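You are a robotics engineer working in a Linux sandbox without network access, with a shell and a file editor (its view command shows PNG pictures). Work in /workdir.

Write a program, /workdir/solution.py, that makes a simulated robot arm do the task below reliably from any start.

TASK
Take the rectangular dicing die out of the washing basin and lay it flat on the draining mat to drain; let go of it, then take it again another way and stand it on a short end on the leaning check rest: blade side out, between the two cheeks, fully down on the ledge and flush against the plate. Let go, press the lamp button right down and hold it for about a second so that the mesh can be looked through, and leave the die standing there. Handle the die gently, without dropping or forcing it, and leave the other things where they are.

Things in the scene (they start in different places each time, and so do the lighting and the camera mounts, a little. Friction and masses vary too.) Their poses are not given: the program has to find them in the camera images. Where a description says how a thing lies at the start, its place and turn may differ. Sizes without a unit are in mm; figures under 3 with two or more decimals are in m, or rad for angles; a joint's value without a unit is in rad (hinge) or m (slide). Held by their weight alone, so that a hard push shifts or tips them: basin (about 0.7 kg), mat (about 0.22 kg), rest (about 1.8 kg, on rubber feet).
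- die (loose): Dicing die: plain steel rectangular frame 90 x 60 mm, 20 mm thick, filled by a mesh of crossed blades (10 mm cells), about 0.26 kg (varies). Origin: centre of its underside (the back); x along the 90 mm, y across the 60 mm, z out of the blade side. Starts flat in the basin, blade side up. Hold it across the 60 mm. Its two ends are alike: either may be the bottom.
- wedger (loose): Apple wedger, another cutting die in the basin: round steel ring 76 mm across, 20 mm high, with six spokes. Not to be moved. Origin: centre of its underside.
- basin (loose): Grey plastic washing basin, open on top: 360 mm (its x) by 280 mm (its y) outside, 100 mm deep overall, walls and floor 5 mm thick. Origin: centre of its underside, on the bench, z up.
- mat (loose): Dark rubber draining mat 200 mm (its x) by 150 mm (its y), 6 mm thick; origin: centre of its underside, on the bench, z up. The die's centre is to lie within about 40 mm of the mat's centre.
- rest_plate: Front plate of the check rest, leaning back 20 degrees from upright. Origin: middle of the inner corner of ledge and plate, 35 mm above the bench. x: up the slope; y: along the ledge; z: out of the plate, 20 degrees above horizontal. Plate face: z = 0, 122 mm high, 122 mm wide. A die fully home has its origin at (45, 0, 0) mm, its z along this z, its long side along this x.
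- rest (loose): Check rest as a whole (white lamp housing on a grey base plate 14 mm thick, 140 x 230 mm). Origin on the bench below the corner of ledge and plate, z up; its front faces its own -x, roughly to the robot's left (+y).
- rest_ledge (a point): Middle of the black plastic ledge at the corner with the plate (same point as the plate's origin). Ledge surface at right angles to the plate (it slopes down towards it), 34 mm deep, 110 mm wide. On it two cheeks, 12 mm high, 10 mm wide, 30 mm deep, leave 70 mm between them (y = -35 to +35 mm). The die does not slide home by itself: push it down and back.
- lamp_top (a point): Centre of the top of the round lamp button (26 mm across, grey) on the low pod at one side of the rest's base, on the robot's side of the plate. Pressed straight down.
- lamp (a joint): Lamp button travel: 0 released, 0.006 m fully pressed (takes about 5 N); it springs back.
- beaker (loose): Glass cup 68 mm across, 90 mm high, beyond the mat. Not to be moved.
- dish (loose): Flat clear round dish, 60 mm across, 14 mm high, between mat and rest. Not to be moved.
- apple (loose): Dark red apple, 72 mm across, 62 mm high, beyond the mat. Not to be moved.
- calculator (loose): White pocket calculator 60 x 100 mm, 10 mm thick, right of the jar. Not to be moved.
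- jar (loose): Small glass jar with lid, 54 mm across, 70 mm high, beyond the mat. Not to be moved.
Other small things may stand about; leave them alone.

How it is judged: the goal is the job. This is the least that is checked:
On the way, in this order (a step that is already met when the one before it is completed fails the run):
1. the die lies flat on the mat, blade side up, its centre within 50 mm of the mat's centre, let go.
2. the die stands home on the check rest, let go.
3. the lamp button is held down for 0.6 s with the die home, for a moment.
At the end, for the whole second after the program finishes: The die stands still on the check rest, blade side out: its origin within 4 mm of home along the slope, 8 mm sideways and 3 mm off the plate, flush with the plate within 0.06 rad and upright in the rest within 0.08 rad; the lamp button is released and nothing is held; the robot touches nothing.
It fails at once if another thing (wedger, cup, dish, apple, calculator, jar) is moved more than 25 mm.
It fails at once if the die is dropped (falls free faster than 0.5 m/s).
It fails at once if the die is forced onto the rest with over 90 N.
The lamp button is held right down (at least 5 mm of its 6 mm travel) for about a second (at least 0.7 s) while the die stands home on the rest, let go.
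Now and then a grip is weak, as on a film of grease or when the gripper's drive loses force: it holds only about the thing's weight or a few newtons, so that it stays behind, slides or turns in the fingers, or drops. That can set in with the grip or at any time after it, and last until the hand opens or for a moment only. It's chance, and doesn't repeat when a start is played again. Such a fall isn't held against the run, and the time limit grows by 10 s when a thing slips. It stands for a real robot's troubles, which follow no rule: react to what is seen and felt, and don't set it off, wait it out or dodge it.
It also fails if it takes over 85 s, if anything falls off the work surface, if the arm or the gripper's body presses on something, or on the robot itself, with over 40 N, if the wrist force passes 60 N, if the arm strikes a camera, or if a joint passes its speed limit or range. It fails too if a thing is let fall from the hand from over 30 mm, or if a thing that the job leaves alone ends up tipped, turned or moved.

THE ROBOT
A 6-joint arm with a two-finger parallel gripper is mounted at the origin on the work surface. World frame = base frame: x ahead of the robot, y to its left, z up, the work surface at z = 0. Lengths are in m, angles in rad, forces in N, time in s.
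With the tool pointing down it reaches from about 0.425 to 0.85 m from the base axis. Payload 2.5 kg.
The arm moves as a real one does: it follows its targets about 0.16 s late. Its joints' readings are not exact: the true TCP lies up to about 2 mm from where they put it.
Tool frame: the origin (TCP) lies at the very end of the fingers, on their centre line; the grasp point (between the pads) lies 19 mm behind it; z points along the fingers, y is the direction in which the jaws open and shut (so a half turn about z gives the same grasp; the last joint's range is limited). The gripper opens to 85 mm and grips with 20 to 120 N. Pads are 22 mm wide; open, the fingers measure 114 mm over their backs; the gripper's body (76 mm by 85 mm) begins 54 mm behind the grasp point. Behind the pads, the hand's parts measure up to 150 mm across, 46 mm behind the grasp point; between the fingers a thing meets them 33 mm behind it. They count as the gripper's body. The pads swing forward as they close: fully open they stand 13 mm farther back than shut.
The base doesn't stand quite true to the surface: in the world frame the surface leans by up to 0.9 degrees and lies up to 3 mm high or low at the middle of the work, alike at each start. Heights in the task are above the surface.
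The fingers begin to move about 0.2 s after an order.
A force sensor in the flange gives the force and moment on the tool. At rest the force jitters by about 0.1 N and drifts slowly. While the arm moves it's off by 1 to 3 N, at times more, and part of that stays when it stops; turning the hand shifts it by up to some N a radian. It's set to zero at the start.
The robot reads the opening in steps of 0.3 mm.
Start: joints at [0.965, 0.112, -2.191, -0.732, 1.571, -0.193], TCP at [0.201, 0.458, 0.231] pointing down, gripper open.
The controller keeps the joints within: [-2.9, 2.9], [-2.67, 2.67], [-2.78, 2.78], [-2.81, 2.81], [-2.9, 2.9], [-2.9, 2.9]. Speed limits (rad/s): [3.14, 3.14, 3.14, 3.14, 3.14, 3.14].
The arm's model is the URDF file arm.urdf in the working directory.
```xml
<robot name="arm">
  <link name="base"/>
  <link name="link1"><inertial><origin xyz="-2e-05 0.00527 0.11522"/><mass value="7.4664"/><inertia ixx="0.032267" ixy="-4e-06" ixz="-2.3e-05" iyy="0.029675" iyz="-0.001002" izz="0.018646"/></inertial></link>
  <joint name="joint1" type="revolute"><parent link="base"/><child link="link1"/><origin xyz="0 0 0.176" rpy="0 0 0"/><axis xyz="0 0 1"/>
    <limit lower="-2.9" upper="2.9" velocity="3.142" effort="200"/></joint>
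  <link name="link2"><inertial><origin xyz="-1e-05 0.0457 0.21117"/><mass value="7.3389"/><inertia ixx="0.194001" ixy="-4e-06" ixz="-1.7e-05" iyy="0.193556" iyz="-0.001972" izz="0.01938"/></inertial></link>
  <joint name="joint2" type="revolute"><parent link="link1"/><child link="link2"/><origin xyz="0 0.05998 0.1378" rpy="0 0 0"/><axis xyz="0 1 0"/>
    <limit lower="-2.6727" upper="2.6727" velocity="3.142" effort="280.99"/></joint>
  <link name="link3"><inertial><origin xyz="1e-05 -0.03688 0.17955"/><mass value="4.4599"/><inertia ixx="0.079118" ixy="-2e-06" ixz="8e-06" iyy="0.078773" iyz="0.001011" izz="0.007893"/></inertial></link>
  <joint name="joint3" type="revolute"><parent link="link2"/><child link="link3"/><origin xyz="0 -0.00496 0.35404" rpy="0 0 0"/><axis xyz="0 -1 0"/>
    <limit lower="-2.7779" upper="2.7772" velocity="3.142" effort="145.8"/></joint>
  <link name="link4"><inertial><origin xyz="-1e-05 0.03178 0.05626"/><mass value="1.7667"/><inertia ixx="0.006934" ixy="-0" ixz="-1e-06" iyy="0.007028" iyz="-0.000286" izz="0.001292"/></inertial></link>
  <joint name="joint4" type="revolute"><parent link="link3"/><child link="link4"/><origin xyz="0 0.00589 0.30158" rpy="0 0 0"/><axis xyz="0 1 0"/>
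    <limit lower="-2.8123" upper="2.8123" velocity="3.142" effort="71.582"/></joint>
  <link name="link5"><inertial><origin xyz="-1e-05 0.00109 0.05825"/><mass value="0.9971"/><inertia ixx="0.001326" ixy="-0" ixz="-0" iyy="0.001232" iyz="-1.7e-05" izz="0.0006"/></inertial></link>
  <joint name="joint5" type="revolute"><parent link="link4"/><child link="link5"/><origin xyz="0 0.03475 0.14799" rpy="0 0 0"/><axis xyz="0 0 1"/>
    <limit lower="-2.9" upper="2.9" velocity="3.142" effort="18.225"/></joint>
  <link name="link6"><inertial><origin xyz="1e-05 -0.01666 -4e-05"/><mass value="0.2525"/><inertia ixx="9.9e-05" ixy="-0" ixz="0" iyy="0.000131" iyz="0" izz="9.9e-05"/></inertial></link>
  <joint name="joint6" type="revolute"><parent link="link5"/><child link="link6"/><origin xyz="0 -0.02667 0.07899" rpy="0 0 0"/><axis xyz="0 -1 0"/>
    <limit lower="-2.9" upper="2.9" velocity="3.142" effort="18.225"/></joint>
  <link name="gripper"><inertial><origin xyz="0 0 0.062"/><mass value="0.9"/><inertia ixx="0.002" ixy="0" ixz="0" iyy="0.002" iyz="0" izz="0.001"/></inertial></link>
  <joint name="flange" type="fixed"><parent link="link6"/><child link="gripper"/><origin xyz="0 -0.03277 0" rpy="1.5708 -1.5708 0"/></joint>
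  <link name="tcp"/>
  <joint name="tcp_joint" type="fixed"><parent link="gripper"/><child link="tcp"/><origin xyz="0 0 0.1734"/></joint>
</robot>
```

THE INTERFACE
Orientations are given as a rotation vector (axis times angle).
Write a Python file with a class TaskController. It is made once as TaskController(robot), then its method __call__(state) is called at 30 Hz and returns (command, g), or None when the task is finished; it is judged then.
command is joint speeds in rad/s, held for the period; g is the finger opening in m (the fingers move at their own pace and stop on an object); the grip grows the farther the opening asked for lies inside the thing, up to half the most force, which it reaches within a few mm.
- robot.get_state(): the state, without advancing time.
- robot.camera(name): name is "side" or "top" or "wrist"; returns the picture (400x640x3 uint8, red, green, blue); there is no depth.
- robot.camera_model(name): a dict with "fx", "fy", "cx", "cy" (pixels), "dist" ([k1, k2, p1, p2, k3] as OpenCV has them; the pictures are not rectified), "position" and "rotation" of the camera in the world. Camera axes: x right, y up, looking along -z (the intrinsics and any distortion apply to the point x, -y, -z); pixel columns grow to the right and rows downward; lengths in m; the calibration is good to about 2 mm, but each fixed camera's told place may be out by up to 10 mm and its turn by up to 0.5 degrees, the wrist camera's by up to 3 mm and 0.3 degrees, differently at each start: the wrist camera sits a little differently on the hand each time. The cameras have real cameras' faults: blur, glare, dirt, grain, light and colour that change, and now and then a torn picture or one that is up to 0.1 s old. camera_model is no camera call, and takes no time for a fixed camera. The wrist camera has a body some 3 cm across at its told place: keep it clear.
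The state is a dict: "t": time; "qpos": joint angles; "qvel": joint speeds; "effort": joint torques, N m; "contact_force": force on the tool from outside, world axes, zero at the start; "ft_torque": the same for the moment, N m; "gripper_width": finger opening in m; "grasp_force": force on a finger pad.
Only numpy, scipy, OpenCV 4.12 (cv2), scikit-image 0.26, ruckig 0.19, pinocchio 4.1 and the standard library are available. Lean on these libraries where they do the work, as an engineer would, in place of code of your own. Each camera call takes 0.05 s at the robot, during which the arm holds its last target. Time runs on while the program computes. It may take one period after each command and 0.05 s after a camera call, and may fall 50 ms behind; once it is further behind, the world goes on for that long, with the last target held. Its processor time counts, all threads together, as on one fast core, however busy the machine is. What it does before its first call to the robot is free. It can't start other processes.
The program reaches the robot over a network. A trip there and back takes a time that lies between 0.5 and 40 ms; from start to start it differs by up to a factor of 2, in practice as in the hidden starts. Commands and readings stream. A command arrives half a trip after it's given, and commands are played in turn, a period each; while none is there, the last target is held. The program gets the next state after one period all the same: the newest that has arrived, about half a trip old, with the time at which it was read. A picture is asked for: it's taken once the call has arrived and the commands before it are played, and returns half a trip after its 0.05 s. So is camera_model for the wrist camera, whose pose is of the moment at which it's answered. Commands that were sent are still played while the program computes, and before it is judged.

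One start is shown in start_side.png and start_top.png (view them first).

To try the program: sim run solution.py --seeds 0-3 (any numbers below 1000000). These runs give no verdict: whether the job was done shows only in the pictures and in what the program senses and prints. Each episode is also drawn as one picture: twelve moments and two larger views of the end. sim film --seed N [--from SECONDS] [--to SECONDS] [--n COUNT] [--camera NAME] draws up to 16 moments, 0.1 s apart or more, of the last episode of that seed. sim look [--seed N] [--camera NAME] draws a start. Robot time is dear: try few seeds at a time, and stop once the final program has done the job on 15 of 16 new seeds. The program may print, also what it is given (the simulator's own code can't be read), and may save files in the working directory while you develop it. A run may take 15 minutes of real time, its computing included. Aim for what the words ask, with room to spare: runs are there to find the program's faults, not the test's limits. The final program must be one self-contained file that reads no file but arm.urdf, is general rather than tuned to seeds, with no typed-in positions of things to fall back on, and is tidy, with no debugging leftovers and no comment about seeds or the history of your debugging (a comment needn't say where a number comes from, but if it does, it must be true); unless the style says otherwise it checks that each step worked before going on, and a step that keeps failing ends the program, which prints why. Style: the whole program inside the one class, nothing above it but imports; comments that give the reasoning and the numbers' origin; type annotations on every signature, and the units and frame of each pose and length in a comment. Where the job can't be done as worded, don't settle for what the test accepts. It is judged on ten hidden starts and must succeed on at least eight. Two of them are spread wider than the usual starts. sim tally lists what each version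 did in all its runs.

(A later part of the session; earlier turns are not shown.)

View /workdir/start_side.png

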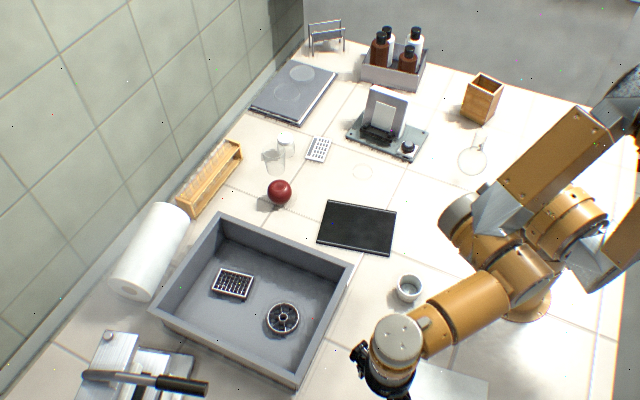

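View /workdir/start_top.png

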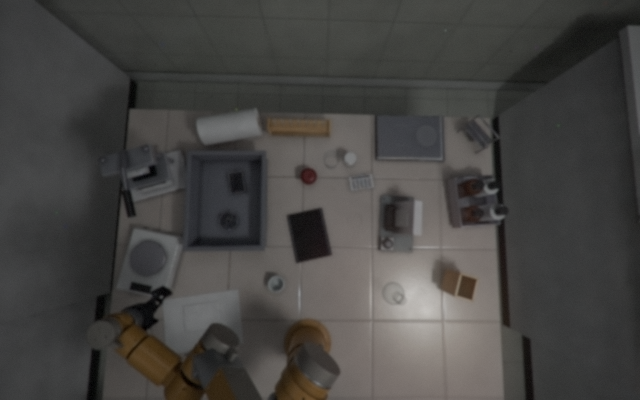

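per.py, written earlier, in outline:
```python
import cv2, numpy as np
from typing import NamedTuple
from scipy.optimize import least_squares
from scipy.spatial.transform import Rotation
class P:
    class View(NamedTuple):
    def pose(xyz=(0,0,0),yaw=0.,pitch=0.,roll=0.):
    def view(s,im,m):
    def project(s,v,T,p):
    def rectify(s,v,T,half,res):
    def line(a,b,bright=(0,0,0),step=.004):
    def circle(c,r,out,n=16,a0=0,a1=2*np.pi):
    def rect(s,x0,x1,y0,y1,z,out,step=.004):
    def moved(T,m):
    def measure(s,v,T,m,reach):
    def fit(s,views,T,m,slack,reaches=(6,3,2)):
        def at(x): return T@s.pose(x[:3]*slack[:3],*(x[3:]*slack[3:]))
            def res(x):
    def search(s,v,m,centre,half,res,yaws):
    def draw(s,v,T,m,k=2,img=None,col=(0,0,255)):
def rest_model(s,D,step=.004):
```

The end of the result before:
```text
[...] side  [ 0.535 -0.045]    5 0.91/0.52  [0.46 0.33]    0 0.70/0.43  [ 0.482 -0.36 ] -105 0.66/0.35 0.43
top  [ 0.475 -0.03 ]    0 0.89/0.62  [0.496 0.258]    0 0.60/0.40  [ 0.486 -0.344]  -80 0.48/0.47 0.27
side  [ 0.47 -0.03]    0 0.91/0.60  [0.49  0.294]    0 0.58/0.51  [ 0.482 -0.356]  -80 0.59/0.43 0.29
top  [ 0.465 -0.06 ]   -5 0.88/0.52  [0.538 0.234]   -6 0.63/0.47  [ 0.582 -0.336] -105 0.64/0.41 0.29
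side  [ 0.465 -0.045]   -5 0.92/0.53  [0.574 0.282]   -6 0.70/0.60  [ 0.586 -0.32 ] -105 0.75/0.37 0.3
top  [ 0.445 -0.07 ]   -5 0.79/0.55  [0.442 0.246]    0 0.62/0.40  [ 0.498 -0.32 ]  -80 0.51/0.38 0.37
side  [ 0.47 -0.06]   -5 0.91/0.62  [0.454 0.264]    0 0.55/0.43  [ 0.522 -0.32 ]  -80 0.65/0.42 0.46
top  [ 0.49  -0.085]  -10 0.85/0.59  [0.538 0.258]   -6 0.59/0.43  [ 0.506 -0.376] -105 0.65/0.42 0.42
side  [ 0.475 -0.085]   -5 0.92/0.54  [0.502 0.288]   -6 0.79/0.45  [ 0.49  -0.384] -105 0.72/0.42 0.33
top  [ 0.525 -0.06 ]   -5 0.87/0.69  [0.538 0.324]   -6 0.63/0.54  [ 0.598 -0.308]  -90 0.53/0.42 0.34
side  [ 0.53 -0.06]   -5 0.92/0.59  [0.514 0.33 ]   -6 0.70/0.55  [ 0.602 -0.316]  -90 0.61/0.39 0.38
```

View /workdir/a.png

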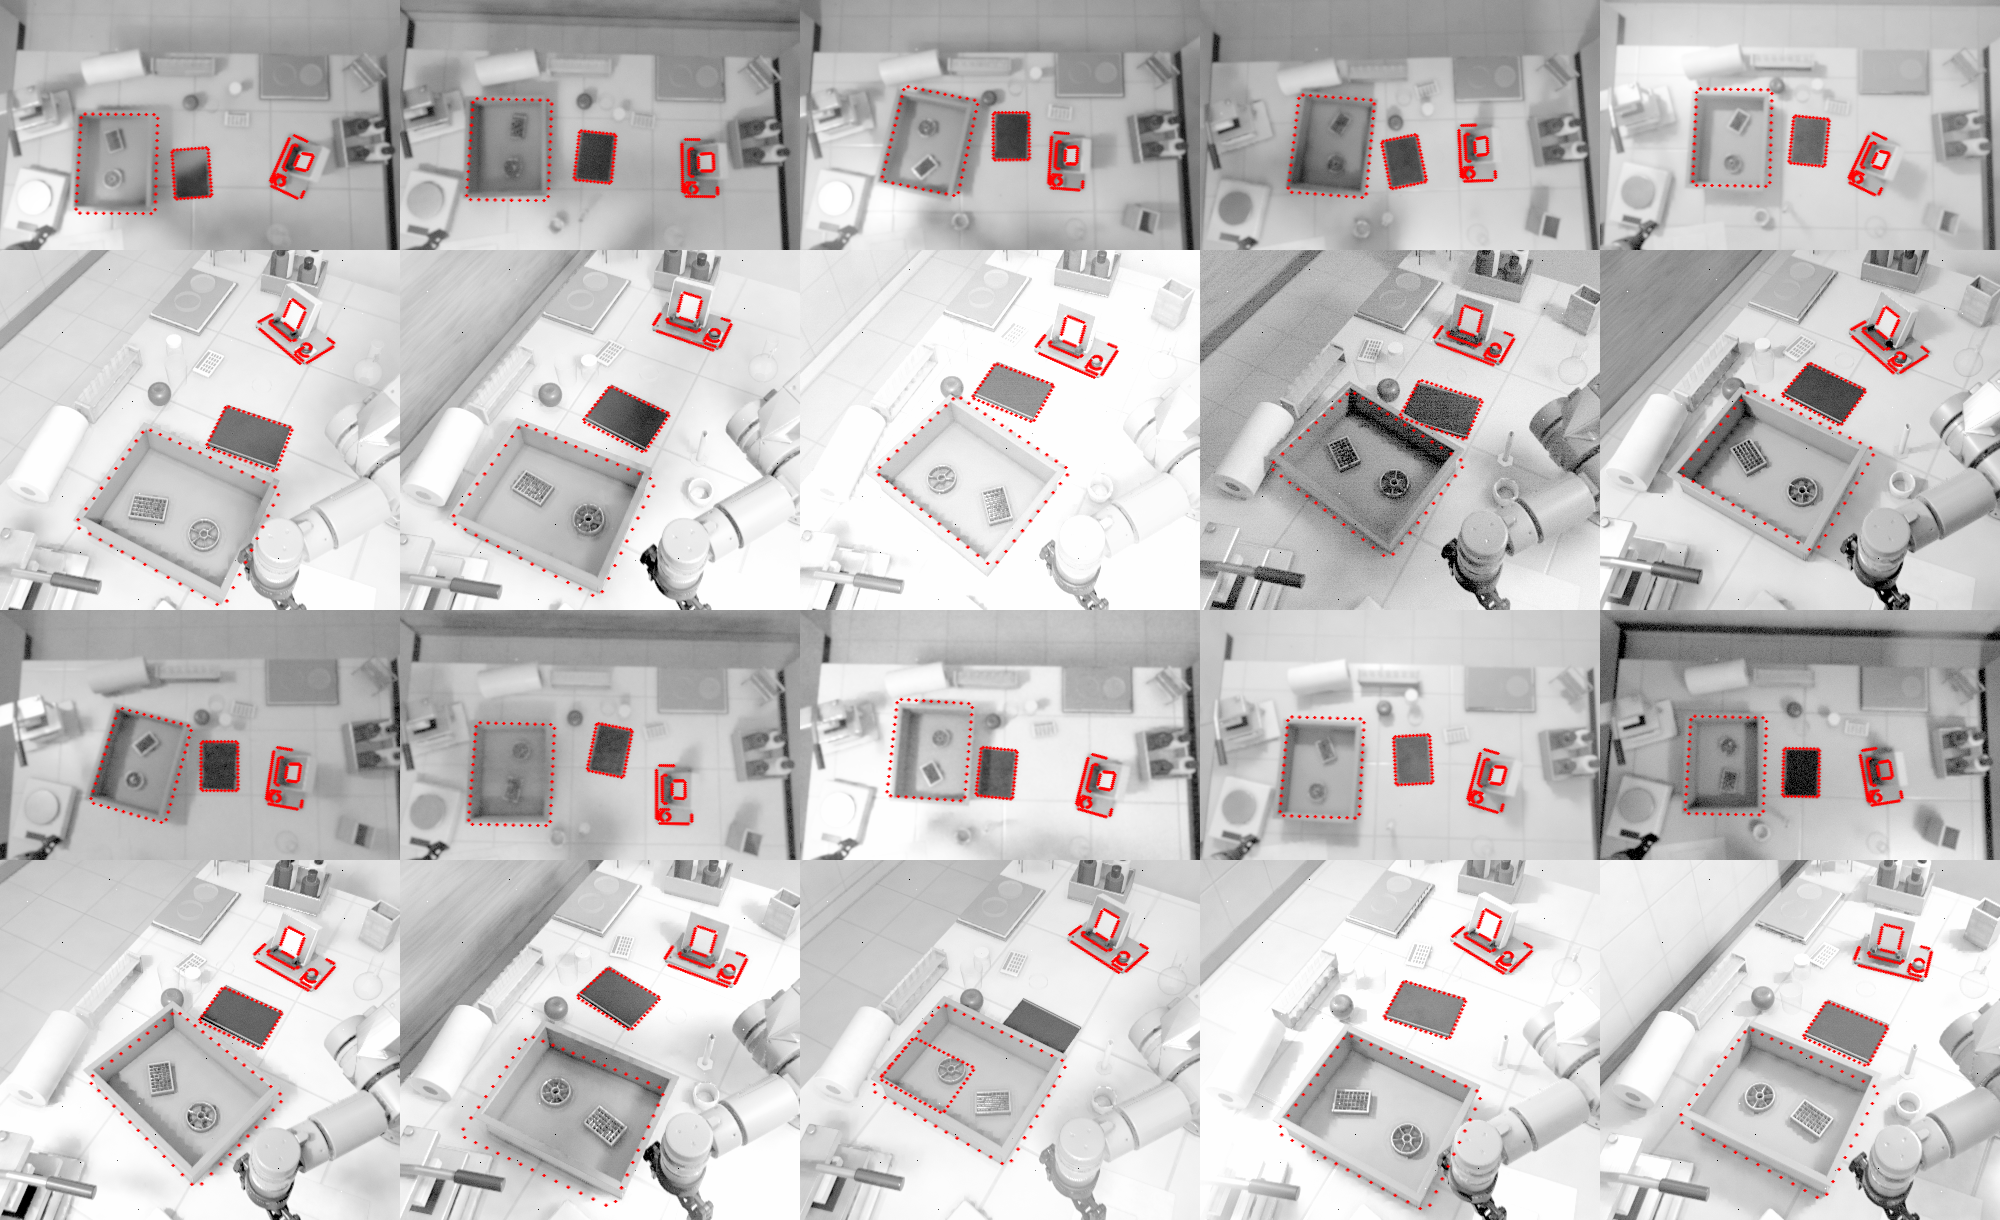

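```bash
cd /workdir; cat > t5.py <<'E'
from per import *
import pickle,glob,p1
np.set_printoptions(precision=3,suppress=True,linewidth=200)
s=P(); o=pickle.load(open(sorted(glob.glob('d/start*'))[1],'rb')); v=s.view(o['side'][1],o['side'][0])
def ray(uv): return v.pose[:3,:3]@np.linalg.solve(v.K,[*uv,1])
for b,t in (((401,251),(405,216)),((464,160),(470,129))):
    d=ray(b); B=v.pose[:3,3]-d*v.pose[2,3]/d[2]; d=ray(t); k=np.linalg.norm((B-v.pose[:3,3])[:2])/np.linalg.norm(d[:2]); print(B,v.pose[:3,3]+k*d)
c=p1.TaskController(None); q0=np.array([-.3,.5,-2.2,-1.3,1.5,-1.9])
def show(T):
    q=c.ik(T,q0); c.fk(q); print('  q',q,'j4',c.d.oMi[4].translation,'j5',c.d.oMi[5].translation,'j6',c.d.oMi[6].translation)
for a in (35,40,45):
    print(a,'mat')
    for p in ((.40,.02),(.58,.02),(.45,-.09)): show(p1.hand((*p,.01),1.57,-np.radians(a)))
    print('rest')
    for p,y in (((.42,-.3),10),((.48,-.42),15),((.5,-.3),-30),((.6,-.3),15)): show(p1.hand((*p,.08),1.57+np.radians(y),np.radians(70-a)))
print('button')
for p,y in (((.31,-.29),10),((.38,-.42),20)):
  for yy in (1.57,0,-.5): show(p1.hand((*p,.045),yy+np.radians(y),0))
E
python3 t5.py
```

```text
[0.26  0.023 0.   ] [0.273 0.024 0.16 ]
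[ 0.194 -0.368  0.   ] [ 0.208 -0.368  0.13 ]
35 mat
  q [-0.509  0.759 -2.562 -1.423  2.096 -2.168] j4 [ 0.195 -0.039  0.274] j5 [ 0.335 -0.077  0.226] j6 [ 0.4   -0.098  0.179]
  q [-0.356  0.871 -1.961 -1.023  2.139 -1.996] j4 [ 0.361 -0.069  0.254] j5 [ 0.508 -0.087  0.219] j6 [ 0.58  -0.098  0.179]
  q [-0.653  0.696 -2.255 -0.978  2.044 -2.321] j4 [ 0.263 -0.124  0.289] j5 [ 0.392 -0.179  0.232] j6 [ 0.45  -0.208  0.179]
rest
  q [-0.625  1.176 -2.336 -2.406  1.159 -2.468] j4 [ 0.212 -0.078  0.169] j5 [ 0.34  -0.127  0.235] j6 [ 0.4   -0.184  0.249]
  q [-0.759  1.158 -1.97  -2.095  1.266 -2.676] j4 [ 0.28  -0.182  0.154] j5 [ 0.396 -0.244  0.23 ] j6 [ 0.449 -0.306  0.249]
  q [-0.476  0.801 -1.977 -1.173  0.961 -1.511] j4 [ 0.349 -0.111  0.278] j5 [ 0.497 -0.148  0.273] j6 [ 0.559 -0.198  0.249]
  q [-0.456  1.109 -1.833 -1.802  1.124 -2.388] j4 [ 0.365 -0.111  0.176] j5 [ 0.501 -0.139  0.238] j6 [ 0.569 -0.186  0.249]
40 mat
  q [-0.543  0.728 -2.528 -1.276  2.154 -2.237] j4 [ 0.204 -0.052  0.279] j5 [ 0.338 -0.092  0.22 ] j6 [ 0.4   -0.113  0.168]
  q [-0.382  0.874 -1.936 -0.936  2.21  -2.052] j4 [ 0.366 -0.081  0.256] j5 [ 0.51  -0.102  0.212] j6 [ 0.58  -0.113  0.168]
  q [-0.678  0.692 -2.202 -0.839  2.095 -2.381] j4 [ 0.272 -0.141  0.294] j5 [ 0.395 -0.196  0.225] j6 [ 0.45  -0.223  0.168]
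rest
  q [-0.653  1.081 -2.368 -2.279  1.225 -2.468] j4 [ 0.213 -0.086  0.193] j5 [ 0.342 -0.141  0.251] j6 [ 0.402 -0.198  0.259]
  q [-0.776  1.078 -1.993 -1.961  1.314 -2.668] j4 [ 0.281 -0.19   0.181] j5 [ 0.399 -0.258  0.246] j6 [ 0.453 -0.32   0.259]
  q [-0.505  0.78  -1.992 -1.19   1.047 -1.548] j4 [ 0.343 -0.12   0.284] j5 [ 0.489 -0.161  0.283] j6 [ 0.552 -0.211  0.259]
  q [-0.478  1.045 -1.847 -1.692  1.192 -2.382] j4 [ 0.366 -0.121  0.199] j5 [ 0.505 -0.154  0.253] j6 [ 0.573 -0.2    0.259]
45 mat
  q [-0.574  0.702 -2.485 -1.12   2.207 -2.311] j4 [ 0.213 -0.065  0.283] j5 [ 0.342 -0.107  0.212] j6 [ 0.4   -0.126  0.156]
  q [-0.405  0.878 -1.903 -0.836  2.278 -2.115] j4 [ 0.372 -0.093  0.258] j5 [ 0.512 -0.116  0.204] j6 [ 0.58  -0.126  0.156]
  q [-0.701  0.696 -2.142 -0.695  2.142 -2.444] j4 [ 0.282 -0.158  0.298] j5 [ 0.399 -0.212  0.217] j6 [ 0.45  -0.236  0.156]
rest
  q [-0.68   0.985 -2.384 -2.137  1.289 -2.473] j4 [ 0.215 -0.095  0.216] j5 [ 0.345 -0.156  0.265] j6 [ 0.405 -0.214  0.267]
  q [-0.793  1.002 -2.    -1.817  1.36  -2.666] j4 [ 0.282 -0.2    0.206] j5 [ 0.403 -0.273  0.261] j6 [ 0.458 -0.336  0.267]
  q [-0.536  0.761 -2.004 -1.199  1.134 -1.583] j4 [ 0.336 -0.129  0.29 ] j5 [ 0.481 -0.174  0.291] j6 [ 0.544 -0.225  0.267]
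  q [-0.5    0.987 -1.848 -1.575  1.26  -2.381] j4 [ 0.368 -0.132  0.222] j5 [ 0.509 -0.169  0.267] j6 [ 0.578 -0.216  0.267]
button
  q [-0.979  0.742 -2.575 -1.746  1.571 -2.724] j4 [ 0.155 -0.121  0.278] j5 [ 0.266 -0.224  0.278] j6 [ 0.31  -0.29   0.251]
  q [-0.979  0.742 -2.575 -1.746  1.571 -1.154] j4 [ 0.155 -0.121  0.278] j5 [ 0.266 -0.224  0.278] j6 [ 0.31  -0.29   0.251]
  q [-0.979  0.742 -2.575 -1.746  1.571 -0.654] j4 [ 0.155 -0.121  0.278] j5 [ 0.266 -0.224  0.278] j6 [ 0.31  -0.29   0.251]
  q [-1.005  0.772 -2.086 -1.288  1.571 -2.924] j4 [ 0.229 -0.247  0.278] j5 [ 0.338 -0.353  0.278] j6 [ 0.38  -0.42   0.251]
  q [-1.005  0.772 -2.086 -1.288  1.571 -1.354] j4 [ 0.229 -0.247  0.278] j5 [ 0.338 -0.353  0.278] j6 [ 0.38  -0.42   0.251]
  q [-1.005  0.772 -2.086 -1.288  1.571 -0.854] j4 [ 0.229 -0.247  0.278] j5 [ 0.338 -0.353  0.278] j6 [ 0.38  -0.42   0.251]
```

```bash
cd /workdir; cat > solution.py <<'E'
from collections import deque
from typing import Any, Generator, NamedTuple, Optional, Sequence

import cv2
import numpy as np
import pinocchio as pin
from scipy.ndimage import gaussian_filter1d
from scipy.optimize import least_squares
from scipy.spatial.transform import Rotation


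class TaskController:
    Steps = Generator[np.ndarray, None, Any]

    class Fault(Exception):
        pass

    class View(NamedTuple):
        grey: np.ndarray
        lens: np.ndarray
        pose: np.ndarray
        free: np.ndarray

    PERIOD = 1 / 30
    OPEN = 0.085
    GRIP = 0.045
    LEAN = np.radians(40)
    SLOPE = np.radians(70)
    FLIP = np.diag([1.0, -1.0, -1.0, 1.0])

    def __init__(self, robot: Any) -> None:
        cv2.setNumThreads(1)
        self.robot = robot
        self.model = pin.buildModelFromUrdf("arm.urdf")
        self.data = self.model.createData()
        self.tcp = self.model.getFrameId("tcp")
        self.limits = np.array([2.9, 2.67, 2.78, 2.81, 2.9, 2.9]) - 0.03
        self.plate = self.pose((0, 0, 0.035), pitch=-self.SLOPE)
        self.home = self.plate @ self.pose((0.045, 0, 0), yaw=np.pi)
        self.mat_marks = self.rectangle(100, 75, 6, 12)
        self.basin_marks = self.rectangle(180, 140, 100, 30)
        self.rest_marks = self.model_rest()
        self.die_marks, self.die_template = self.model_die()
        self.state: dict = {}
        self.forces: deque = deque(maxlen=6)
        self.joints = np.zeros(6)
        self.opening = self.OPEN
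        self.held: Optional[np.ndarray] = None
        self.steps = self.job()

    def __call__(self, state: dict) -> Optional[tuple[np.ndarray, float]]:
        self.state = state
        self.forces.append(np.array(state["contact_force"]))
        try:
            return next(self.steps), self.opening
        except StopIteration:
            return None
        except self.Fault as fault:
            self.say(f"giving up: {fault}")
            return None

    def say(self, text: str) -> None:
        print(f"[{self.state['t']:5.1f} s] {text}")

    # ---------------------------------------------------------------- the job

    def job(self) -> Steps:
        self.joints = np.array(self.state["qpos"])
        self.survey()
        die = yield from self.find_die(self.basin)
        yield from self.pick(die, 0.0)
        yield from self.lay_on_mat()
        yield from self.measure_rest()
        yield from self.move([self.laid @ self.grasp(self.LEAN) @ self.pose((0, 0, 0.07))])
        die = yield from self.pick(self.laid, self.LEAN)
        yield from self.stand_on_rest()
        yield from self.check_home()
        yield from self.press_lamp()
        yield from self.check_home()

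    def survey(self) -> None:
        top, side = self.picture("top"), self.picture("side")
        centre, half = np.array([0.55, 0.0]), (0.25, 0.6)
        turns = np.radians(np.arange(-45, 46, 5))
        self.basin, a = self.search([top], self.basin_marks, centre, half, 0.006, turns)
        self.mat, b = self.search([top, side], self.mat_marks, centre, half, 0.005, turns)
        self.rest, c = self.search([top, side], self.rest_marks[::2], centre, half, 0.004, turns - np.pi / 2)
        self.say(f"survey {a:.2f} {b:.2f} {c:.2f} {self.unpose(self.basin).round(3)} {self.unpose(self.mat).round(3)} {self.unpose(self.rest).round(3)}")

    def find_die(self, near: np.ndarray) -> Steps:
        x, y = near[:2, 3]
        yield from self.move([self.pose((x, y - 0.05, 0.22), np.pi / 2, -0.3)])
        view = yield from self.look()
        turns = np.radians(np.arange(-45, 135, 5))
        die, score = self.match_die(view, [self.pose((x, y, 0.005), yaw) for yaw in turns], 0.15, (0.01, 0.01, 0.01, 0.1, 0.02, 0.02))
        self.say(f"die {self.unpose(die).round(4)} {score:.2f}")
        return die

    def grasp(self, lean: float) -> np.ndarray:
        return self.pose((0.006 * np.sin(lean), 0, 0.004 + 0.011 * np.sin(lean)), pitch=-lean) @ self.pose((0, 0, -0.0055))

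    def pick(self, die: np.ndarray, lean: float) -> Steps:
        grasp = self.grasp(lean)
        yield from self.move([die @ grasp @ self.pose((0, 0, 0.07 if lean else 0.11))])
        view = yield from self.look()
        die, score = self.match_die(view, [die @ self.pose(yaw=a) for a in (-0.08, 0, 0.08)], 0.025, (0.01, 0.01, 0.01, 0.1, 0.02, 0.02))
        self.say(f"die {self.unpose(die).round(4)} {score:.2f}")
        yield from self.move([die @ grasp @ self.pose((0, 0, 0.035)), die @ grasp], guard=10.0)
        yield from self.settle()
        yield from self.fingers(self.GRIP)
        self.say(f"grip {self.state['gripper_width']:.4f} {self.state['grasp_force']:.1f}")
        self.held = np.linalg.inv(grasp)
        yield from self.move([self.pose((0, 0, 0.012)) @ self.hand()])
        yield from self.check_held()

    def check_held(self) -> Steps:
        view = yield from self.look()
        hand = self.hand()
        die, score = self.match_die(view, [hand @ self.held], 0.02, (0.01, 0.01, 0.01, 0.03, 0.2, 0.03))
        self.say(f"held {self.unpose(np.linalg.inv(hand @ self.held) @ die).round(4)} {score:.2f}")
        self.held = np.linalg.inv(hand) @ die
        return view

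    def lay_on_mat(self) -> Steps:
        def over(height: float) -> np.ndarray:
            return self.pose(self.mat[:3, 3] + (0, 0, 0.006 + height), np.pi / 2) @ np.linalg.inv(self.held)
        lifted = self.hand()
        lifted[2, 3] = 0.135
        yield from self.move([lifted, over(0.13), over(0.09)], pace=0.7)
        view = yield from self.check_held()
        yaw = self.unpose(self.mat)[3]
        mat, a = self.search([view], self.mat_marks, self.mat[:2, 3], (0.04, 0.04), 0.002, yaw + np.radians(np.arange(-8, 9, 2)))
        self.mat, b = self.fit(view, mat, self.mat_marks, (0.01, 0.01, 0.005, 0.05, 0.005, 0.005), (6, 3, 2))
        self.say(f"mat {self.unpose(self.mat).round(4)} {a:.2f} {b:.2f}")
        yield from self.move([over(0.008)], pace=0.7, guard=8.0)
        yield from self.settle()
        d = yield from self.touch(np.array([0, 0, -1.0]), 0.008, 0.02, 4.0)
        self.laid = self.hand() @ self.held
        self.say(f"laid {d} {self.unpose(self.laid).round(4)}")
        yield from self.release()

    def release(self) -> Steps:
        self.held = None
        yield from self.fingers(self.OPEN)

    def measure_rest(self) -> Steps:
        lifted = self.hand()
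        lifted[2, 3] = 0.15
        path = [lifted]
        for _ in range(2):
            yield from self.move(path + [self.rest @ self.pose((-0.075, -0.015, 0.17), np.pi, 0.25)])
            path = []
            view = yield from self.look()
            yaw = self.unpose(self.rest)[3]
            rest, a = self.search([view], self.rest_marks[::2], self.rest[:2, 3], (0.04, 0.04), 0.002, yaw + np.radians(np.arange(-12, 13, 2)))
            self.rest, b = self.fit(view, rest, self.rest_marks, (0.01, 0.01, 0.005, 0.05, 0.01, 0.01), (8, 4, 2))
            self.say(f"rest {self.unpose(self.rest).round(4)} {a:.2f} {b:.2f}")

    def stand_on_rest(self) -> Steps:
        def off(up: float, out: float) -> np.ndarray:
            return self.rest @ self.home @ self.pose((-up, 0, out)) @ np.linalg.inv(self.held)
        lifted = self.hand()
        lifted[2, 3] = 0.08
        yield from self.move([lifted, off(0.028, 0.05), off(0.022, 0.012)], pace=0.7)
        yield from self.check_held()
        yield from self.move([off(0.02, 0.005), off(0.005, 0.005)], pace=0.5, guard=6.0)
        yield from self.settle()
        plate = (self.rest @ self.plate)[:3]
        for axis, force in ((2, 3.0), (0, 5.0), (2, 5.0)):
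            d = yield from self.touch(-plate[:, axis], 0.005, 0.012, force)
            self.say(f"seat {d} {self.unpose(np.linalg.inv(self.rest @ self.home) @ self.hand() @ self.held).round(4)}")
        yield from self.release()
        yield from self.move([self.hand() @ self.pose((0, 0, 0.08))])

    def check_home(self) -> Steps:
        yield from self.move([self.rest @ self.home @ self.grasp(self.LEAN) @ self.pose((0, 0, 0.09))])
        view = yield from self.look()
        die, score = self.match_die(view, [self.rest @ self.home], 0.02, (0.01, 0.01, 0.01, 0.05, 0.05, 0.05))
        self.say(f"home {self.unpose(np.linalg.inv(self.rest @ self.home) @ die).round(4)} {score:.2f}")

    def press_lamp(self) -> Steps:
        def over(height: float) -> np.ndarray:
            return self.rest @ self.pose((-0.0225, -0.105, 0.049 + height), np.pi / 2)
        self.opening = 0.0
        yield from self.move([over(0.12), over(0.006)])
        yield from self.settle()
        d = yield from self.touch(np.array([0, 0, -1.0]), 0.008, 0.022, 9.0)
        self.say(f"press {d} {self.unpose(np.linalg.inv(over(0)) @ self.hand()).round(4)}")
        yield from self.wait(1.0)
        yield from self.move([over(0.12)])
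        self.opening = self.OPEN

    # ---------------------------------------------------------------- motion

    @staticmethod
    def pose(xyz: Sequence[float] = (0, 0, 0), yaw: float = 0.0, pitch: float = 0.0, roll: float = 0.0) -> np.ndarray:
        out = np.eye(4)
        out[:3, :3] = pin.rpy.rpyToMatrix(float(roll), float(pitch), float(yaw))
        out[:3, 3] = xyz
        return out

    @staticmethod
    def unpose(pose: np.ndarray) -> np.ndarray:
        return np.r_[pose[:3, 3], pin.rpy.matrixToRpy(pose[:3, :3].copy())[::-1]]

    def forward(self, joints: np.ndarray) -> np.ndarray:
        pin.framesForwardKinematics(self.model, self.data, joints)
        return self.data.oMf[self.tcp].homogeneous @ self.FLIP

    def hand(self) -> np.ndarray:
        return self.forward(np.array(self.state["qpos"]))

    def inverse(self, hand: np.ndarray) -> np.ndarray:
        joints = self.joints.copy()
        for _ in range(20):
            now = self.forward(joints)
            error = np.r_[hand[:3, 3] - now[:3, 3], pin.log3(hand[:3, :3] @ now[:3, :3].T)]
            if np.abs(error).max() < 1e-6:
                break
            jac = pin.computeFrameJacobian(self.model, self.data, joints, self.tcp, pin.LOCAL_WORLD_ALIGNED)
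            joints += np.linalg.solve(jac.T @ jac + 1e-5 * np.eye(6), jac.T @ error)
        return np.clip(joints, -self.limits, self.limits)

    def step(self, joints: np.ndarray) -> Steps:
        speeds = (joints - self.joints) / self.PERIOD
        speeds /= max(1.0, np.abs(speeds).max() / 2.5)
        self.joints = self.joints + speeds * self.PERIOD
        yield speeds

    def wait(self, seconds: float) -> Steps:
        for _ in range(round(seconds / self.PERIOD)):
            yield from self.step(self.joints)

    def settle(self) -> Steps:
        yield from self.wait(0.3)
        for _ in range(15):
            if np.abs(self.state["qvel"]).max() < 0.015:
                break
            yield from self.wait(self.PERIOD)

    def move(self, path: Sequence[np.ndarray], pace: float = 1.0, guard: float = 30.0) -> Steps:
        points = np.array([self.unpose(p) for p in [self.forward(self.joints), *path]])
        legs = np.diff(points, axis=0)
        length, turn = np.linalg.norm(legs[:, :3], axis=1), np.linalg.norm(legs[:, 3:], axis=1)
        if length.sum() < 0.001 and turn.sum() < 0.005:
            return
        lasts = np.max([1.875 * length / 0.6, np.sqrt(5.77 * length / 1.8), 1.875 * turn / 2.0, np.sqrt(5.77 * turn / 6.0), np.full(len(legs), 0.25)], axis=0) / pace
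        starts = np.r_[0, np.cumsum(lasts[:-1] - 0.3 * np.minimum(lasts[:-1], lasts[1:]))]
        zero = np.mean(self.forces, axis=0)
        for t in np.arange(self.PERIOD, starts[-1] + lasts[-1] + self.PERIOD, self.PERIOD):
            u = np.clip((t - starts) / lasts, 0, 1)
            at = points[0] + (u**3 * (10 - 15 * u + 6 * u**2)) @ legs
            yield from self.step(self.inverse(self.pose(at[:3], *at[3:])))
            if np.linalg.norm(self.forces[-1] - zero) > guard:
                raise self.Fault("the hand met something")

    def touch(self, direction: np.ndarray, speed: float, reach: float, force: float) -> Steps:
        zero = np.mean(self.forces, axis=0)
        start = self.forward(self.joints)
        for gone in np.arange(0, reach, speed * self.PERIOD):
            yield from self.step(self.inverse(self.pose(gone * direction) @ start))
            if (zero - self.forces[-1]) @ direction > force:
                yield from self.wait(0.5)
                return gone
        return None

    def fingers(self, opening: float) -> Steps:
        self.opening = opening
        yield from self.wait(0.7)

    # ---------------------------------------------------------------- models

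    @staticmethod
    def line(a: Sequence[float], b: Sequence[float], bright: Sequence[float], spacing: float = 4.0) -> np.ndarray:
        along = np.subtract(b, a)
        length = np.linalg.norm(along)
        count = max(2, round(length / spacing))
        points = np.linspace(a, b, 2 * count + 1)[1::2] / 1000
        return np.c_[points, np.tile(along / length, (count, 1)), np.tile(bright, (count, 1))]

    @staticmethod
    def arc(centre: Sequence[float], radius: float, bright: int, degrees: Sequence[float]) -> np.ndarray:
        angles = np.radians(degrees)
        out = np.c_[np.cos(angles), np.sin(angles), 0 * angles]
        return np.c_[(centre + radius * out) / 1000, np.cross((0, 0, 1), out), bright * out]

    def rectangle(self, x: float, y: float, z: float, spacing: float) -> np.ndarray:
        return np.vstack([self.line((-x, k * y, z), (x, k * y, z), (0, k, 0), spacing) for k in (-1, 1)]
                         + [self.line((k * x, -y, z), (k * x, y, z), (k, 0, 0), spacing) for k in (-1, 1)])

    @staticmethod
    def carry(pose: np.ndarray, marks: np.ndarray) -> np.ndarray:
        out = (marks.reshape(-1, 3) @ pose[:3, :3].T).reshape(-1, 9)
        out[:, :3] += pose[:3, 3]
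        return out

    def model_rest(self) -> np.ndarray:
        line, arc = self.line, self.arc
        on_plate = [line((90.5, -30, 0), (90.5, 30, 0), (-1, 0, 0)),
                    line((5, -24, 0), (5, 24, 0), (1, 0, 0)),
                    line((-10, -52, 34), (-10, 52, 34), (0, 0, 1))]
        for k in (-1, 1):
            on_plate += [line((20, k * 33, 0), (84, k * 33, 0), (0, -k, 0)),
                         line((0, k * 55, 12), (0, k * 55, 32), (0, k, 0))]
        on_base = [line((-52, -120, 1), (-52, 80, 1), (-1, 0, 0), 8),
                   line((-45, -135, 14), (75, -135, 14), (0, -1, 0), 8),
                   line((-45, 95, 14), (19, 95, 14), (0, 1, 0), 8),
                   line((-47, -124, 14), (-47, -84, 14), (1, 0, 0)),
                   arc((-22.5, -105.5, 28), 20, 1, range(110, 251, 14)),
                   arc((-40, 81, 15.5), 4, 1, range(0, 360, 45)),
                   arc((75, -122, 15.5), 4, 1, range(0, 360, 45))]
        return np.vstack([self.carry(self.plate, np.vstack(on_plate))] + on_base)

    def model_die(self) -> tuple[np.ndarray, np.ndarray]:
        xs, ys = np.linspace(-41, 41, 9), np.linspace(-26, 26, 6)
        blades = [self.line((x, y + 2, 20), (x, y + 8.4, 20), (0, 0, 0)) for x in xs[1:-1] for y in ys[:-1]]
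        blades += [self.line((x + 2, y, 20), (x + 8.25, y, 20), (0, 0, 0)) for x in xs[:-1] for y in ys[1:-1]]
        x, y = np.meshgrid(np.arange(-44, 45), np.arange(-29, 30))
        gap = np.minimum(np.abs(x[..., None] - xs).min(axis=2), np.abs(y[..., None] - ys).min(axis=2))
        template = np.where((np.abs(x) > 41) | (np.abs(y) > 26), 1.0, np.clip(1.3 - gap, 0, 1))
        return np.vstack(blades), self.detail(template.astype(np.float32))

    # ---------------------------------------------------------------- vision

    def picture(self, name: str) -> View:
        image = self.robot.camera(name)
        told = self.robot.camera_model(name)
        lens = np.array([[told["fx"], 0, told["cx"]], [0, told["fy"], told["cy"]], [0, 0, 1]])
        grey = cv2.undistort(cv2.cvtColor(image, cv2.COLOR_RGB2GRAY), lens, np.array(told["dist"]))
        pose = self.pose(told["position"])
        pose[:3, :3] = Rotation.from_rotvec(told["rotation"]).as_matrix()
        return self.View(np.log(grey.astype(np.float32) + 12), lens, pose @ self.FLIP, np.ones_like(grey))

    def look(self) -> Steps:
        yield from self.settle()
        yield from self.wait(0.1)
        view = self.picture("wrist")
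        yield from self.wait(self.PERIOD)
        self.joints = np.array(self.state["qpos"])
        half = self.state["gripper_width"] / 2
        for side in (-1, 1):
            finger = np.array([(x * w, side * (half + y), z) for x in (-1, 1) for w, y, z in ((0.012, 0, 0.003), (0.012, 0.012, 0.003), (0.02, 0.04, 0.06), (0.02, 0, 0.08))])
            cv2.fillConvexPoly(view.free, cv2.convexHull(self.project(view, self.hand(), finger).astype(np.int32)), 0)
        return view

    @staticmethod
    def project(view: View, pose: np.ndarray, points: np.ndarray) -> np.ndarray:
        matrix = view.lens @ np.linalg.solve(view.pose, pose)[:3]
        rays = points @ matrix[:, :3].T + matrix[:, 3]
        return rays[:, :2] / rays[:, 2:]

    @staticmethod
    def rectify(view: View, plane: np.ndarray, half: np.ndarray, cell: float) -> np.ndarray:
        grid = np.array([[cell, 0, -half[0] * cell], [0, cell, -half[1] * cell], [0, 0, 1]])
        warp = view.lens @ np.linalg.solve(view.pose, plane)[:3, [0, 1, 3]] @ grid
        return cv2.warpPerspective(view.grey, warp, tuple(2 * half + 1), flags=cv2.INTER_LINEAR | cv2.WARP_INVERSE_MAP, borderMode=cv2.BORDER_REPLICATE)

    @staticmethod
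    def detail(image: np.ndarray) -> np.ndarray:
        return cv2.GaussianBlur(image, (0, 0), 0.9) - cv2.blur(image, (11, 11))

    def search(self, views: Sequence[View], marks: np.ndarray, centre: np.ndarray, half: Sequence[float], cell: float, yaws: np.ndarray) -> tuple[np.ndarray, float]:
        size = np.round(np.divide(half, cell)).astype(int)
        pad = int(np.linalg.norm(marks[:, :2], axis=1).max() / cell) + 2
        levels = np.round(marks[:, 2] / (2 * cell)).astype(int)
        scores = np.zeros((len(views), len(yaws), *(2 * size[::-1] + 1)), np.float32)
        for view, score in zip(views, scores):
            slopes = {}
            for level in set(levels):
                plan = self.rectify(view, self.pose((*centre, 2 * cell * level)), size + pad, cell)
                plan = cv2.GaussianBlur(plan, (0, 0), 1.0)
                dx, dy = cv2.Sobel(plan, -1, 1, 0, scale=1 / 8), cv2.Sobel(plan, -1, 0, 1, scale=1 / 8)
                norm = cv2.magnitude(dx, dy) + 0.03
                slopes[level] = dx / norm, dy / norm
            for yaw, sheet in zip(yaws, score):
                turned = self.carry(self.pose(yaw=yaw), marks)
                normals = turned[:, [4, 3]] * (1, -1)
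                normals /= np.linalg.norm(normals, axis=1, keepdims=True)
                normals[(normals * turned[:, 6:8]).sum(axis=1) < 0] *= -1
                shifts = np.round(turned[:, :2] / cell).astype(int) + pad
                for (i, j), (a, b), level in zip(shifts, normals.tolist(), levels):
                    window = np.s_[j:j + sheet.shape[0], i:i + sheet.shape[1]]
                    sheet += a * slopes[level][0][window] + b * slopes[level][1][window]
        spread = np.ones((2 * round(0.025 / cell) + 1,) * 2, np.uint8)
        total = scores[0] + sum(cv2.dilate(score.max(axis=0), spread) for score in scores[1:])
        k, j, i = np.unravel_index(total.argmax(), total.shape)
        return self.pose((*(centre + cell * ((i, j) - size)), 0), yaws[k]), total.max() / len(marks) / len(views)

    def measure(self, view: View, pose: np.ndarray, marks: np.ndarray, reach: int) -> tuple[np.ndarray, np.ndarray, np.ndarray]:
        pixels = self.project(view, pose, marks[:, :3])
        along, bright = (self.project(view, pose, marks[:, :3] + 0.001 * d) - pixels for d in (marks[:, 3:6], marks[:, 6:]))
        along /= np.linalg.norm(along, axis=1, keepdims=True)
        normals = along[:, ::-1] * (1, -1)
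        normals[(normals * bright).sum(axis=1) < 0] *= -1
        offsets = np.arange(-reach - 2, reach + 2.1, 0.5)
        probes = pixels[:, None] + offsets[:, None] * normals[:, None]
        profile = np.mean([cv2.remap(view.grey, np.float32(probes + k * along[:, None]), None, cv2.INTER_LINEAR) for k in (-1, 0, 1)], axis=0)
        visible = cv2.remap(view.free, np.float32(probes), None, cv2.INTER_NEAREST).all(axis=1)
        response = np.where(marks[:, 6:].any(axis=1, keepdims=True), 4 * gaussian_filter1d(profile, 1.6, order=1), -12 * gaussian_filter1d(profile, 2.0, order=2, truncate=6))
        best = 4 + np.argmax((response * (1 - 0.5 * (offsets / (reach + 1)) ** 2))[:, 4:-4], axis=1)
        before, peak, after = (response[np.arange(len(marks)), best + k] for k in (-1, 0, 1))
        found = offsets[best] + 0.25 * np.clip((before - after) / np.minimum(before - 2 * peak + after, -1e-6), -2, 2)
        return pixels + found[:, None] * normals, normals, np.clip(peak / 0.08, 0, 1) * visible

    def fit(self, view: View, guess: np.ndarray, marks: np.ndarray, slack: Sequence[float], reaches: Sequence[int]) -> tuple[np.ndarray, float]:
        def posed(x: np.ndarray) -> np.ndarray:
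            change = x * slack
            return guess @ self.pose(change[:3], *change[3:])

        def misses(x: np.ndarray) -> np.ndarray:
            return ((self.project(view, posed(x), marks[:, :3]) - pixels) * normals).sum(axis=1)

        x = np.zeros(6)
        for reach in reaches:
            pixels, normals, weights = self.measure(view, posed(x), marks, reach)
            x = least_squares(lambda x: np.r_[weights * misses(x), 0.5 * x], x, loss="soft_l1", f_scale=reach / 6, max_nfev=15, ftol=1e-3).x
        return posed(x), float(np.mean((np.abs(misses(x)) < 1) & (weights > 0.3)))

    def match_die(self, view: View, guesses: Sequence[np.ndarray], radius: float, slack: Sequence[float]) -> tuple[np.ndarray, float]:
        def correlate(die: np.ndarray, span: int) -> tuple[float, np.ndarray]:
            face = self.rectify(view, die @ self.pose((0, 0, 0.02)), np.array([44, 29]) + span, 0.001)
            _, score, _, at = cv2.minMaxLoc(cv2.matchTemplate(self.detail(face), self.die_template, cv2.TM_CCOEFF_NORMED))
            return score, die @ self.pose((*(np.subtract(at, span) / 1000), 0))

        _, die = max((correlate(guess, round(radius * 1000)) for guess in guesses), key=lambda c: c[0])
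        for _ in range(2):
            die, _ = self.fit(view, die, self.die_marks, slack, (4, 2))
            score, shifted = correlate(die, 12)
            if np.linalg.norm(shifted - die) < 0.003:
                break
            die = shifted
        return die, score
E
cat > dev.py <<'E'
import pickle, time, sys, numpy as np, traceback
sys.path.insert(0,'/workdir')
import solution
np.set_printoptions(suppress=True,linewidth=200)
class Rec:
    def __init__(s,r): s.r=r; s.pics=[]; s.c=None
    def camera(s,n): s.im=s.r.camera(n); return s.im
    def camera_model(s,n):
        m=s.r.camera_model(n); c=s.c
        s.pics.append(dict(n=n,im=s.im,m=m,st=dict(c.state),held=None if c.held is None else c.held.copy(),rest=getattr(c,'rest',None),where=[f.name for f in traceback.extract_stack() if 'solution' in f.filename])); return m
    def get_state(s): return s.r.get_state()
class TaskController(solution.TaskController):
    def __init__(s,robot):
        s.rec=Rec(robot); s.rec.c=s; super().__init__(s.rec); s.log=[]; s.msgs=[]
    def say(s,t): s.msgs.append((s.state['t'],t)); super().say(t)
    def __call__(s,st):
        try: out=super().__call__(st)
        except Exception: traceback.print_exc(file=sys.stdout); out=None
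        s.log.append((dict(st),s.joints.copy(),s.opening))
        if out is None or (st['t']>83 and not hasattr(s,'dumped')):
            s.dumped=1; f=f'd/r_{time.time():.2f}.pkl'; pickle.dump((s.log,s.rec.pics,s.msgs),open(f,'wb')); print(f)
        return out
E
sim run dev.py --seeds 1
```

```text
seed 1: ran (25.91 s, 0.23 s of it while the program computed)
  peaks (forces smoothed over 0.04 s; joint_speed as a share of its limit): {'wrist_N': 18.77, 'joint_speed': 0.64}
  printed:
    [  0.0 s] survey 0.69 0.90 0.75 [ 0.52   0.33   0.     0.087 -0.     0.   ] [ 0.5   -0.01   0.    -0.087  0.     0.   ] [ 0.482 -0.416  0.    -1.484  0.     0.   ]
    [  2.1 s] die [ 0.6198  0.2926  0.0016 -0.0734 -0.0058 -0.0011] 0.81
    [  4.3 s] die [ 0.6185  0.2954  0.0022 -0.0737  0.0003 -0.0087] 0.83
    [  6.0 s] grip 0.0585 70.7
    [  6.8 s] held [-0.0013  0.0013 -0.0017  0.0003  0.0066 -0.0003] 0.77
    [ 10.5 s] held [ 0.0004 -0.      0.0004  0.0008 -0.0009  0.0019] 0.84
    [ 10.5 s] mat [ 0.5067 -0.0245 -0.0014 -0.0928  0.0827 -0.0001] 0.63 0.64
    [ 13.1 s] laid 0.007466666666666667 [ 0.5071 -0.0247  0.0061  1.5705  0.0011 -0.0024]
    [ 15.8 s] rest [ 0.4863 -0.4365  0.001  -1.5069 -0.0156 -0.0061] 0.60 0.82
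    [ 16.6 s] rest [ 0.4859 -0.4357  0.001  -1.5062 -0.0095 -0.0074] 0.61 0.86
    [ 18.3 s] die [ 0.5065 -0.0238  0.0027  1.5706  0.0084  0.0013] 0.85
    [ 19.9 s] grip 0.0587 67.9
    [ 20.7 s] held [0.0002 0.0015 0.0003 0.004  0.0152 0.004 ] 0.78
    [ 23.8 s] held [ 0.0004 -0.0108 -0.0001 -0.0029 -0.027  -0.0184] 0.52
    [ 24.6 s] giving up: the hand met something
    d/r_1799217951.46.pkl
seed 1 drawn, picture: /workdir/pics/film_16_1.png
1 run
```

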